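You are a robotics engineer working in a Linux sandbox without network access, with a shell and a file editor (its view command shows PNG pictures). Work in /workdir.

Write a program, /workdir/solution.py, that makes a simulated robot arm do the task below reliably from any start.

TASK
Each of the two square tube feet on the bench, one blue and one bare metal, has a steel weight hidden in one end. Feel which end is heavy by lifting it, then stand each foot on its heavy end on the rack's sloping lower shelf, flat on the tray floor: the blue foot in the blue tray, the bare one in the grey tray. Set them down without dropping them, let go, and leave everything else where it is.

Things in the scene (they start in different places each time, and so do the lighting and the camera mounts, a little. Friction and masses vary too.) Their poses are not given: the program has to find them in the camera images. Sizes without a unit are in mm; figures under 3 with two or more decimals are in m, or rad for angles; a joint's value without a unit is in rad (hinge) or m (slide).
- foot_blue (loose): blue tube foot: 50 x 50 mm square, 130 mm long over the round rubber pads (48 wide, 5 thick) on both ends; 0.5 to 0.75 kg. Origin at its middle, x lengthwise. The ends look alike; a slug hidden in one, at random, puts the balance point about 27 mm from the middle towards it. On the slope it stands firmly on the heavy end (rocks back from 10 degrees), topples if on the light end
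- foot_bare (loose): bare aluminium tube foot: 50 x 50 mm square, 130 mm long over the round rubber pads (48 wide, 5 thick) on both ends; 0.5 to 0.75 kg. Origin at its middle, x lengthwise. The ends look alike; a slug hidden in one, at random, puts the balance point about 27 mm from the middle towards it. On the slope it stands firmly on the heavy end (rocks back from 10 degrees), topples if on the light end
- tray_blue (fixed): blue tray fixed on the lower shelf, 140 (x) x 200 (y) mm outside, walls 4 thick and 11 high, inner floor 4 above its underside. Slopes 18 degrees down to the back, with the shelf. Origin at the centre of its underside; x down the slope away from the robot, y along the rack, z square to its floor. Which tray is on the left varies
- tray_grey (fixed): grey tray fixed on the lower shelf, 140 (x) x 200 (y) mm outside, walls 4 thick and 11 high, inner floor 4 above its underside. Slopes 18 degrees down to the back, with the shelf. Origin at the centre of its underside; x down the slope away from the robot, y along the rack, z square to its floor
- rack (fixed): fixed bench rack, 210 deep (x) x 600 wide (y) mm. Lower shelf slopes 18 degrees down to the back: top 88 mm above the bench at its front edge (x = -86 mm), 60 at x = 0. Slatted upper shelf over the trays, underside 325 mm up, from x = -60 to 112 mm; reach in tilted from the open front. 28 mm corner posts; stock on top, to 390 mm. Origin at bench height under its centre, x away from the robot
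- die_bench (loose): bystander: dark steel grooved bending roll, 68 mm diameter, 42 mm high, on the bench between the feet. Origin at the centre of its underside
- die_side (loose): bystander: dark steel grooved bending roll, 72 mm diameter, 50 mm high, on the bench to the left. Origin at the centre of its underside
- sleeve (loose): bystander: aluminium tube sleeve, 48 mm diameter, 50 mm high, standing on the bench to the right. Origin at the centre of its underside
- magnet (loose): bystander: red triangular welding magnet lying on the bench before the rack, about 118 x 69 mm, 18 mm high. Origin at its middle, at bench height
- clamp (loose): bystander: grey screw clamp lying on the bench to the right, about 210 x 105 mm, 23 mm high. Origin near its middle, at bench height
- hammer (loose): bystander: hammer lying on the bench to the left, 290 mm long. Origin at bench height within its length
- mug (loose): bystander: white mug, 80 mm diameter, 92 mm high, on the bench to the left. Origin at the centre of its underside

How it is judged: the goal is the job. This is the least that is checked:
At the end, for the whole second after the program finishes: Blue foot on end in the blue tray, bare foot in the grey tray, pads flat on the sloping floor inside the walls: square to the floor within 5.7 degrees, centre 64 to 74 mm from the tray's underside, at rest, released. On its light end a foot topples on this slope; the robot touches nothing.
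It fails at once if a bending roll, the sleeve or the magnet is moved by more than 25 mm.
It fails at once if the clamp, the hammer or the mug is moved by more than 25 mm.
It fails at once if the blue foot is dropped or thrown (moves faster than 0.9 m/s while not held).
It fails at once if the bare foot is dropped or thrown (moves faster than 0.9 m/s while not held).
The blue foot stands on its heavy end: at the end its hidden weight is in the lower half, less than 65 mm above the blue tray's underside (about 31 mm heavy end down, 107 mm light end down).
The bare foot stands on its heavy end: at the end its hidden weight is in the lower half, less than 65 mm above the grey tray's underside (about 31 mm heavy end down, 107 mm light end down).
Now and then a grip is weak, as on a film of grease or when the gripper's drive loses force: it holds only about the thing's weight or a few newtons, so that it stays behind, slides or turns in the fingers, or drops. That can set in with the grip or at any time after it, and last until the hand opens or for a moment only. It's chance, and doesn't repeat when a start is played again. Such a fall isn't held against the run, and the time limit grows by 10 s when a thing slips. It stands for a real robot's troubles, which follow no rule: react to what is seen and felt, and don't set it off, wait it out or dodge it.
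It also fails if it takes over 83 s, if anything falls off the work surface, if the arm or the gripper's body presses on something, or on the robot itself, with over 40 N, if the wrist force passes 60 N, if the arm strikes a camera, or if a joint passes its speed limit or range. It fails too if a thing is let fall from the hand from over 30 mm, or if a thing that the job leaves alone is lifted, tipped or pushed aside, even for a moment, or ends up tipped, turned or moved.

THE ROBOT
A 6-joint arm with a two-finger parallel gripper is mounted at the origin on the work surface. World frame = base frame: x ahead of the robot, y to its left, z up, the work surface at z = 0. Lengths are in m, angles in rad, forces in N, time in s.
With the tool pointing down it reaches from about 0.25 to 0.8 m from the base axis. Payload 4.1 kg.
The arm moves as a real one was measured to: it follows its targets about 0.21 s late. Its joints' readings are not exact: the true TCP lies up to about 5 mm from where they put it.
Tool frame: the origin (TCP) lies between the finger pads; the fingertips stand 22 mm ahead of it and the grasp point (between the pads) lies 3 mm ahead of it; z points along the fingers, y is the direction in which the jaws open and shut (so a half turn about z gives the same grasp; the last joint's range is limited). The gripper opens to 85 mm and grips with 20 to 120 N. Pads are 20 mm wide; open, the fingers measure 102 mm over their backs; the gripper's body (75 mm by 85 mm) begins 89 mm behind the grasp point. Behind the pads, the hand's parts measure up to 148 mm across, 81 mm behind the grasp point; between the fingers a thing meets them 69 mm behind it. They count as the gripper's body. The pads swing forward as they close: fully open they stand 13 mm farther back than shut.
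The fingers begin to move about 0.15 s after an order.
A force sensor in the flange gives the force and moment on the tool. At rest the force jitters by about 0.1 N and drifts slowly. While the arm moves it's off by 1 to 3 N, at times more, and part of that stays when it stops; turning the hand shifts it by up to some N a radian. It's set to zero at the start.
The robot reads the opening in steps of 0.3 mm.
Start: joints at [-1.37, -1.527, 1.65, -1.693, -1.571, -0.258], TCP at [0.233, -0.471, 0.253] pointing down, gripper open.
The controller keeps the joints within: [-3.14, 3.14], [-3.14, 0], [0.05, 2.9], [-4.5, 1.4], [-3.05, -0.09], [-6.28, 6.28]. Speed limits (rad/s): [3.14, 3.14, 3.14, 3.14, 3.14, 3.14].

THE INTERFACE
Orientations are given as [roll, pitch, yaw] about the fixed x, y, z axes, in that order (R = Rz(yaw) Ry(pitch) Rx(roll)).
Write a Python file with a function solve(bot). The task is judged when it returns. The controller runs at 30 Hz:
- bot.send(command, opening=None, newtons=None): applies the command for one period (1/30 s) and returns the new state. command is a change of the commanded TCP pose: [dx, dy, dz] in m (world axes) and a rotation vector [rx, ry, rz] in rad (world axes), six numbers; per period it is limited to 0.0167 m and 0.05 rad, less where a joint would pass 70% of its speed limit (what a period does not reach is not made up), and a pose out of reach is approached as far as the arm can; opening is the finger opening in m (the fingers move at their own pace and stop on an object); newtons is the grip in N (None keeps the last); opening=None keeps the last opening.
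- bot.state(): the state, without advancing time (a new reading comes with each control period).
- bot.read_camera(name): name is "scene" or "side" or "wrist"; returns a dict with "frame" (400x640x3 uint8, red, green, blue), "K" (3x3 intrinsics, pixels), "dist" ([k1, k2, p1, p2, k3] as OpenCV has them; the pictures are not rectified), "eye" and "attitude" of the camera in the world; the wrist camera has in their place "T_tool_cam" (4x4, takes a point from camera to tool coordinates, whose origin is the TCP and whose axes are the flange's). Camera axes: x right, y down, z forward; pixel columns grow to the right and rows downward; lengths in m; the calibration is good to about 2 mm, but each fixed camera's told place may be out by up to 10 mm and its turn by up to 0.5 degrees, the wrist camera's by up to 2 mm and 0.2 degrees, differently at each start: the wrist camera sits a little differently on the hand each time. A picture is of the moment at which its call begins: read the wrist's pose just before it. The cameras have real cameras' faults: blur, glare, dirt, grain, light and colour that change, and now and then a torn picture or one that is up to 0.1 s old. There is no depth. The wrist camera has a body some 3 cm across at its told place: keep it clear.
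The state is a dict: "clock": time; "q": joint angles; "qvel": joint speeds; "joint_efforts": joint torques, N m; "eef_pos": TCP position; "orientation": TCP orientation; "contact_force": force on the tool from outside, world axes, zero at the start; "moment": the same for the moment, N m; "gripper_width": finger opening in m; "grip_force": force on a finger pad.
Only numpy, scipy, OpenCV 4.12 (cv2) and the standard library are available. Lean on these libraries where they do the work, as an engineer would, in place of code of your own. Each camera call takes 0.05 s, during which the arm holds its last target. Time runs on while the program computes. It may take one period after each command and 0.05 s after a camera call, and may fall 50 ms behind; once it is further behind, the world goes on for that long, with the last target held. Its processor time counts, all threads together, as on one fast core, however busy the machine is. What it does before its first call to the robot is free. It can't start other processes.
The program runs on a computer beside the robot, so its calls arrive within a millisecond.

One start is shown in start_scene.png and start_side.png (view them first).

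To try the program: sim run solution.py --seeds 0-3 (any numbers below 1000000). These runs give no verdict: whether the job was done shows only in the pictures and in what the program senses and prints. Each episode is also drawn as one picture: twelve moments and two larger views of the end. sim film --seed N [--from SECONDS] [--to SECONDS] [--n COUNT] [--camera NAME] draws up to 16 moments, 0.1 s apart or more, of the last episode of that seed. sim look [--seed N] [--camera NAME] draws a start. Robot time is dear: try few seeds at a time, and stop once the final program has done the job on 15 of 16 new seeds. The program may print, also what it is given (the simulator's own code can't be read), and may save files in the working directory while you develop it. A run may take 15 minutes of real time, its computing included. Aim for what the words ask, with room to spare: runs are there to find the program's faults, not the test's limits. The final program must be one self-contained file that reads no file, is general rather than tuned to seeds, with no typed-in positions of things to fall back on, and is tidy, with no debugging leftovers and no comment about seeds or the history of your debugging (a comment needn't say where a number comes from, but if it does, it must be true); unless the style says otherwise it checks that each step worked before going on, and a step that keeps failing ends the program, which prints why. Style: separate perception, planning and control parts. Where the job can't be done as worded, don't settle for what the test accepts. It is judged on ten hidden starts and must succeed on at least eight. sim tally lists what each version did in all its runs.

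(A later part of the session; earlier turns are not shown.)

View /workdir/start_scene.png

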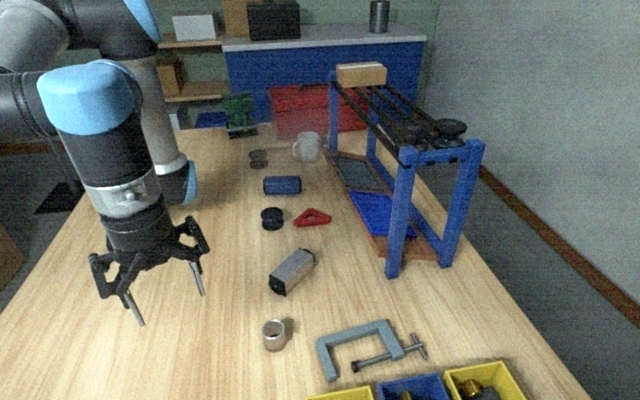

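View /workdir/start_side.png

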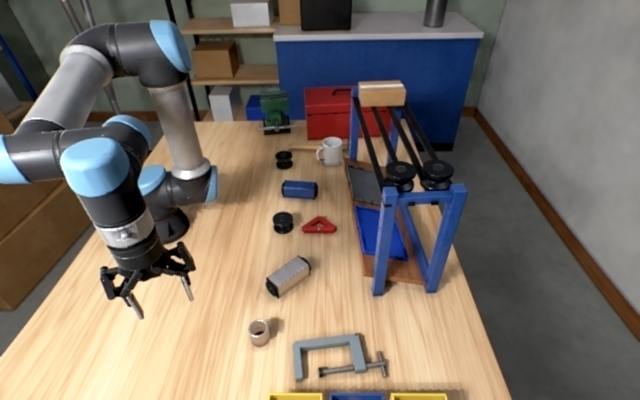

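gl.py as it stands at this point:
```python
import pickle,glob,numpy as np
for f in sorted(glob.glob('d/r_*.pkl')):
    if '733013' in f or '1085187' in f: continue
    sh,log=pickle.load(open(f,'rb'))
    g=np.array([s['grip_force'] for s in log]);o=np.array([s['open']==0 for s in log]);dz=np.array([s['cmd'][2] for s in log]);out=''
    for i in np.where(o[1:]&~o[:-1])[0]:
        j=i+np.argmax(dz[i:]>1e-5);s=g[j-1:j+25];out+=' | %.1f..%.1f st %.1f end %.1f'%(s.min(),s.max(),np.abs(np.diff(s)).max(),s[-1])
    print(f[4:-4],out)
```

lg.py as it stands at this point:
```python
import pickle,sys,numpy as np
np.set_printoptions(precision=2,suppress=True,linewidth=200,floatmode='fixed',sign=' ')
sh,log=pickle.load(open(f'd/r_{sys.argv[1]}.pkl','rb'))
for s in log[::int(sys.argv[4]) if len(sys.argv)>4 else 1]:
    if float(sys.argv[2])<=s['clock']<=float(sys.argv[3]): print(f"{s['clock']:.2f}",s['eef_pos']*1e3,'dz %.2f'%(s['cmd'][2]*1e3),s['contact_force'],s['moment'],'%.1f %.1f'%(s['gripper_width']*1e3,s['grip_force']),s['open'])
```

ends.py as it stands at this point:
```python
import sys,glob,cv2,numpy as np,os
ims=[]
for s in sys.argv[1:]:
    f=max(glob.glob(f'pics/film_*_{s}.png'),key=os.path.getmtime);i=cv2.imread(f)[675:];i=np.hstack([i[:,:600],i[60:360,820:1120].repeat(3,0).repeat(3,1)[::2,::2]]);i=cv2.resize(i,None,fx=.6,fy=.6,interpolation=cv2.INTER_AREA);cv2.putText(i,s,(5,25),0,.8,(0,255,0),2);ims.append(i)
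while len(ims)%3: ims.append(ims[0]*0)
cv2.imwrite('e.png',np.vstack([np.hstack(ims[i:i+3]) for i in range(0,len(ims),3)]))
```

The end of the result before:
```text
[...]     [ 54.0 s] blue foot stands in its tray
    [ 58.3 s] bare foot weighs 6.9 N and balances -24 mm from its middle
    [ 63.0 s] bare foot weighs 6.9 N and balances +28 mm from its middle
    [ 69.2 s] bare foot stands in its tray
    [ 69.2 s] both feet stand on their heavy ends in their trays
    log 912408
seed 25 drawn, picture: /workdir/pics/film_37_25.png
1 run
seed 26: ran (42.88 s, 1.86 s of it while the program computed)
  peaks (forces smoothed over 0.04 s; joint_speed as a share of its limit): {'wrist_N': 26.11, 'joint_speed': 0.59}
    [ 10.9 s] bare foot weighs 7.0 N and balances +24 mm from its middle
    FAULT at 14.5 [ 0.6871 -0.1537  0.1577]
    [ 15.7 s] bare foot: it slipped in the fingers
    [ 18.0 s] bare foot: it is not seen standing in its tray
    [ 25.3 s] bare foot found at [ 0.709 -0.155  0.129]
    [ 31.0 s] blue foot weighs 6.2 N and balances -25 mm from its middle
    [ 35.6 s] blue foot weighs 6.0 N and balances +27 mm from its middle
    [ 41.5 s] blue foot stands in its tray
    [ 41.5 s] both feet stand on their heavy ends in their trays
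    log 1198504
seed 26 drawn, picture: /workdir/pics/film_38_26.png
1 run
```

```bash
cd /workdir; python3 gl.py | grep -e 1582208 -e 912408 -e 680378 -e 1198504 -e 678398;  python3 lg.py 1582208 52.7 56.5 3; python3 lg.py 912408 35.3 39 3; python3 lg.py 1582208 46.4 47.5 2; python3 ends.py 21 22 23 24 25 26
```

View /workdir/e.png

```text
1198504  | 39.0..42.3 st 1.2 end 42.3 | 0.0..0.0 st 0.0 end 0.0 | 39.2..42.2 st 1.2 end 42.2 | 41.1..42.2 st 0.6 end 42.2
1582208  | 19.0..42.0 st 13.8 end 23.4 | 39.3..42.4 st 1.1 end 42.3 | 41.1..42.4 st 0.6 end 42.4 | 0.0..0.0 st 0.0 end 0.0 | 39.3..42.3 st 0.9 end 42.3 | 3.1..41.5 st 18.5 end 3.7 | 40.5..42.3 st 0.6 end 42.3 | 40.7..42.4 st 0.8 end 42.4
678398  | 39.0..42.3 st 1.1 end 42.2 | 0.0..0.0 st 0.0 end 0.0 | 38.8..42.2 st 1.8 end 42.2 | 39.0..42.2 st 1.5 end 42.2 | 42.7..42.8 st 0.1 end 42.7 | 39.5..42.1 st 1.1 end 42.1
680378  | 39.0..42.2 st 1.1 end 42.2 | 40.0..42.2 st 0.8 end 42.2 | 0.0..0.0 st 0.0 end 0.0 | 38.7..42.4 st 1.4 end 42.4 | 24.3..42.1 st 9.9 end 29.5 | 39.9..42.2 st 0.9 end 42.1
912408  | 39.0..42.2 st 1.1 end 42.1 | 6.2..41.8 st 22.6 end 7.5 | 41.1..42.2 st 0.6 end 42.2 | 0.0..42.2 st 36.1 end 0.0 | 40.8..42.1 st 0.6 end 42.1 | 41.0..42.1 st 0.6 end 42.1 | 39.4..42.3 st 1.0 end 42.3 | 41.3..42.3 st 0.6 end 42.3
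52.73 [ 556.12   35.91   39.02] dz 0.00 [ 3.96  1.68 -7.13] [ 0.06  0.67  0.07] 48.5 42.3 0.0
52.83 [ 556.12   35.91   39.23] dz 0.00 [ 3.64  1.77 -6.96] [ 0.07  0.65  0.09] 48.5 42.3 0.0
52.93 [ 556.09   35.92   39.33] dz 2.54 [ 3.71  1.76 -7.13] [ 0.08  0.66  0.08] 48.5 42.3 0.0
53.03 [ 555.81   35.94   40.92] dz 8.90 [ 3.61  1.22 -8.39] [ 0.06  0.67  0.07] 48.5 42.4 0.0
53.13 [ 554.41   36.04   50.13] dz 10.77 [ 3.83  1.35 -9.03] [ 0.06  0.63  0.09] 48.5 42.5 0.0
53.23 [ 549.07   36.40   69.12] dz 8.76 [  6.71   1.45 -21.69] [-0.03  1.54  0.06] 48.1 44.8 0.0
53.33 [ 540.89   37.50   96.18] dz 3.02 [ 5.12 -0.08 -5.81] [-0.14  0.35  0.03] 48.1 47.0 0.0
53.43 [ 527.74   44.29  119.05] dz -0.54 [ 3.30 -0.14 -5.67] [-0.35  0.51  0.01] 48.1 47.0 0.0
53.53 [ 512.84   61.49  131.77] dz -0.68 [ 3.13  0.95 -4.36] [-0.24  0.56  0.03] 48.1 47.0 0.0
53.63 [ 497.60   86.56  136.27] dz -0.68 [ 3.28  0.70 -5.62] [-0.08  0.60  0.05] 48.1 47.0 0.0
53.73 [ 482.43  115.37  136.84] dz -0.68 [ 4.06  1.55 -6.43] [-0.01  0.62  0.06] 48.1 46.9 0.0
53.83 [ 467.29  145.71  135.79] dz -0.68 [ 3.74  3.08 -7.82] [ 0.01  0.64  0.07] 48.1 46.9 0.0
53.93 [ 452.16  176.60  134.12] dz -0.55 [ 4.17  1.72 -7.65] [ 0.04  0.64  0.09] 48.1 46.9 0.0
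54.03 [ 437.54  206.29  132.30] dz -0.17 [ 2.30  3.35 -6.26] [ 0.25  0.74  0.11] 48.1 46.9 0.0
54.13 [ 425.83  229.15  130.83] dz -0.00 [ 2.37  3.05 -6.97] [ 0.38  0.81  0.12] 48.1 46.9 0.0
54.23 [ 419.02  241.81  130.00] dz 0.00 [ 2.90  3.10 -7.45] [ 0.25  0.77  0.11] 48.1 47.0 0.0
54.33 [ 415.89  247.45  129.63] dz 0.00 [ 3.14  1.57 -6.49] [ 0.10  0.68  0.08] 48.1 47.0 0.0
54.43 [ 414.58  249.76  129.47] dz 0.00 [ 3.18  1.71 -6.59] [ 0.03  0.64  0.05] 48.1 47.0 0.0
54.85 [ 413.74  251.26  129.37] dz 0.00 [ 3.81  1.46 -6.62] [-0.00  0.62  0.05] 48.1 47.0 0.0
54.95 [ 413.72  251.28  129.36] dz -0.29 [ 3.66  1.52 -6.60] [-0.01  0.61  0.06] 48.1 46.9 0.0
55.05 [ 413.74  251.29  129.19] dz -1.04 [ 3.66  1.19 -6.73] [-0.02  0.62  0.05] 48.1 46.9 0.0
55.15 [ 413.77  251.30  128.11] dz -1.33 [ 3.52  1.78 -6.41] [-0.00  0.60  0.06] 48.1 46.9 0.0
55.25 [ 413.78  251.31  125.70] dz -1.33 [ 3.18  2.18 -6.40] [-0.03  0.62  0.08] 48.1 46.9 0.0
55.35 [ 413.76  251.31  122.39] dz -1.33 [ 3.39  1.88 -6.42] [-0.01  0.62  0.06] 48.1 46.9 0.0
55.45 [ 413.75  251.30  118.63] dz -1.33 [ 3.06  2.34 -6.54] [-0.02  0.61  0.07] 48.1 46.9 0.0
55.55 [ 413.75  251.30  114.79] dz -1.33 [ 3.47  2.00 -6.92] [-0.02  0.63  0.07] 48.1 46.9 0.0
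55.65 [ 413.73  251.29  110.82] dz -1.33 [ 2.78  1.93 -6.63] [-0.01  0.61  0.06] 48.1 46.9 0.0
55.75 [ 413.73  251.29  106.84] dz -1.33 [ 2.99  1.86 -6.44] [-0.02  0.62  0.06] 48.1 46.9 0.0
55.85 [ 413.74  251.29  102.86] dz -1.33 [ 3.18  1.70 -6.84] [-0.02  0.60  0.06] 48.1 46.9 0.0
55.95 [ 413.74  251.29   98.87] dz -1.33 [ 3.31  1.57 -6.64] [-0.01  0.62  0.06] 48.1 46.9 0.0
56.05 [ 413.74  251.30   94.88] dz -1.33 [ 3.23  1.62 -6.43] [-0.02  0.63  0.05] 48.1 46.9 0.0
56.15 [ 413.75  251.30   90.90] dz -1.33 [ 2.61  1.48 -6.64] [-0.00  0.61  0.07] 48.1 46.9 0.0
56.25 [ 413.73  251.29   86.88] dz -1.33 [ 2.90  1.96 -6.55] [-0.01  0.61  0.08] 48.1 46.9 0.0
56.35 [ 413.73  251.29   82.89] dz -1.33 [ 2.65  1.71 -6.37] [-0.01  0.61  0.07] 48.1 46.9 0.0
56.45 [ 413.72  251.29   78.89] dz -1.11 [ 2.90  1.74 -6.74] [-0.02  0.60  0.07] 48.1 46.9 0.0
35.33 [553.51 -68.20  39.39] dz 1.02 [ 0.27 -0.35 -5.75] [ 0.09  0.62  0.01] 48.5 42.1 0.0
35.42 [553.38 -68.18  40.04] dz 6.89 [ 0.48 -0.39 -6.40] [ 0.08  0.63  0.01] 48.5 42.1 0.0
35.52 [552.49 -68.05  45.93] dz 10.72 [ 0.70 -0.28 -7.97] [ 0.09  0.61  0.00] 48.5 42.2 0.0
35.62 [548.58 -67.67  61.82] dz 9.69 [  4.30  -0.63 -22.55] [-0.10  1.28 -0.07] 48.1 44.7 0.0
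35.73 [541.01 -67.23  86.99] dz 5.34 [ 1.30 -1.02 -5.40] [-0.06  0.26 -0.02] 48.1 45.9 0.0
35.83 [528.88 -63.15 112.22] dz 0.22 [ 1.20 -1.60 -4.19] [-0.29  0.54 -0.06] 48.1 45.9 0.0
35.92 [516.28 -48.96 128.73] dz -0.62 [-0.12 -2.38 -2.60] [-0.28  0.61 -0.06] 48.1 46.0 0.0
36.02 [505.67 -24.50 135.77] dz -0.62 [ 0.20 -2.09 -4.53] [-0.11  0.62 -0.03] 48.1 45.9 0.0
36.12 [ 496.52    5.47  137.56] dz -0.62 [ 0.80 -1.91 -5.48] [ 0.01  0.59 -0.01] 48.1 45.9 0.0
36.23 [ 488.03   37.78  137.11] dz -0.62 [ 0.01 -0.72 -4.65] [ 0.02  0.59 -0.00] 48.1 45.9 0.0
36.33 [ 479.79   71.01  135.79] dz -0.62 [ 0.29 -0.51 -3.83] [ 0.02  0.60  0.01] 48.1 45.9 0.0
36.42 [ 471.65  104.58  134.17] dz -0.53 [-0.54  0.08 -6.40] [ 0.02  0.62  0.01] 48.1 45.9 0.0
36.52 [ 463.62  137.29  132.40] dz -0.21 [-0.13  0.03 -4.62] [ 0.20  0.63  0.04] 48.1 45.9 0.0
36.62 [ 456.74  163.88  131.01] dz -0.01 [-0.80  1.77 -5.27] [ 0.38  0.70  0.08] 48.1 45.9 0.0
36.73 [ 452.31  179.57  130.18] dz 0.00 [-0.01  1.42 -5.30] [ 0.26  0.68  0.04] 48.1 45.9 0.0
36.83 [ 450.16  186.78  129.75] dz 0.00 [-0.03  0.48 -5.12] [ 0.13  0.65  0.04] 48.1 45.9 0.0
36.92 [ 449.24  189.79  129.57] dz 0.00 [ 0.29 -0.01 -4.64] [ 0.05  0.63  0.02] 48.1 45.9 0.0
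37.02 [ 448.88  191.00  129.51] dz 0.00 [ 0.27 -0.71 -5.23] [ 0.02  0.60  0.00] 48.1 45.9 0.0
37.57 [ 448.65  191.78  129.47] dz -0.12 [ 0.60 -0.28 -5.24] [-0.01  0.60  0.00] 48.1 45.9 0.0
37.67 [ 448.66  191.78  129.40] dz -0.80 [ 0.60 -0.29 -5.08] [-0.02  0.61  0.02] 48.1 45.9 0.0
37.77 [ 448.68  191.79  128.71] dz -1.31 [ 0.68 -0.59 -4.89] [-0.01  0.59  0.02] 48.1 45.9 0.0
37.87 [ 448.70  191.80  126.73] dz -1.33 [ 0.28 -0.12 -4.60] [-0.01  0.60  0.01] 48.1 45.9 0.0
37.97 [ 448.69  191.79  123.66] dz -1.33 [ 0.72 -0.30 -5.05] [-0.00  0.59  0.01] 48.1 45.9 0.0
38.07 [ 448.67  191.79  120.00] dz -1.33 [ 0.50 -0.31 -5.74] [-0.02  0.61 -0.01] 48.1 45.9 0.0
38.17 [ 448.67  191.79  116.18] dz -1.33 [ 0.46  0.01 -5.53] [-0.03  0.60  0.01] 48.1 45.9 0.0
38.27 [ 448.66  191.79  112.24] dz -1.33 [ 0.09 -0.74 -5.61] [-0.02  0.60  0.01] 48.1 45.9 0.0
38.37 [ 448.65  191.79  108.27] dz -1.33 [ 0.61 -0.51 -5.28] [-0.00  0.61  0.00] 48.1 45.9 0.0
38.47 [ 448.66  191.78  104.28] dz -1.33 [ 0.76 -0.69 -5.13] [-0.01  0.61  0.00] 48.1 45.9 0.0
38.57 [ 448.66  191.79  100.30] dz -1.33 [ 0.23 -0.64 -5.16] [-0.01  0.60  0.00] 48.1 45.9 0.0
38.67 [ 448.61  191.79   96.25] dz -1.33 [-0.88 -0.79 -5.46] [-0.03  0.84 -0.00] 47.8 47.2 0.0
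38.77 [ 448.68  191.79   92.32] dz -1.33 [-0.06 -0.69 -5.58] [ 0.00  0.59  0.00] 47.8 47.0 0.0
38.87 [ 448.66  191.79   88.31] dz -1.33 [ 0.18 -0.10 -5.01] [-0.02  0.60  0.01] 47.8 47.0 0.0
38.97 [ 448.65  191.78   84.31] dz -1.33 [ 0.29 -0.38 -5.01] [-0.02  0.60  0.01] 47.8 47.0 0.0
46.42 [ 556.59   36.18   30.01] dz 0.00 [ 3.39  1.60  0.10] [ 0.03  0.36  0.07] 54.2 0.0 0.0
46.48 [ 556.85   36.55   30.46] dz 0.00 [-0.21  5.39  6.34] [ 1.13  0.93  0.28] 48.5 40.4 0.0
46.55 [ 556.84   36.57   30.45] dz 0.00 [-0.14  5.36  8.38] [ 1.10  0.92  0.26] 48.5 40.7 0.0
46.62 [ 556.84   36.54   30.44] dz 0.05 [ 4.20  5.57  3.68] [ 1.00  0.04  0.23] 48.5 41.4 0.0
46.68 [ 556.82   36.53   30.33] dz 0.58 [ 5.18  3.86 -1.50] [ 0.63  0.04  0.15] 49.1 23.0 0.0
46.75 [ 556.62   36.52   30.21] dz 1.50 [ 4.14  4.95 -0.08] [ 0.82  0.24  0.22] 49.8 4.3 0.0
46.82 [ 556.52   36.53   30.77] dz 1.73 [ 3.70  4.62 -0.27] [ 0.84  0.29  0.20] 49.8 3.8 0.0
46.88 [ 556.51   36.53   32.29] dz 0.95 [ 4.32  4.83 -0.44] [ 0.84  0.30  0.21] 49.8 3.6 0.0
46.95 [ 556.55   36.53   34.44] dz 0.19 [ 3.94  4.32 -0.20] [ 0.83  0.29  0.22] 49.8 3.5 0.0
47.02 [ 556.61   36.52   36.50] dz 0.00 [ 4.11  4.51 -0.24] [ 0.83  0.31  0.22] 49.8 3.3 0.0
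47.08 [ 556.63   36.52   37.96] dz 0.00 [ 4.03  4.36 -0.39] [ 0.83  0.30  0.22] 49.8 3.2 0.0
47.15 [ 556.62   36.52   38.85] dz 0.00 [ 4.19  4.53 -0.25] [ 0.83  0.31  0.20] 49.8 3.1 0.0
47.22 [ 556.61   36.52   39.36] dz 0.00 [ 3.92  4.33 -0.50] [ 0.83  0.30  0.22] 49.8 3.1 0.0
47.28 [ 556.60   36.52   39.64] dz 0.00 [ 4.23  4.29 -0.25] [ 0.84  0.29  0.22] 49.8 3.1 0.0
47.35 [ 556.60   36.52   39.79] dz 0.00 [ 4.15  4.48 -0.36] [ 0.84  0.29  0.21] 49.8 3.6 0.0
47.42 [ 556.59   36.52   39.88] dz 0.00 [ 4.03  4.44 -0.50] [ 0.84  0.28  0.22] 49.8 3.7 0.0
47.48 [ 556.58   36.53   39.91] dz -0.37 [ 4.23  4.66 -0.49] [ 0.84  0.29  0.22] 49.8 3.7 0.0
```

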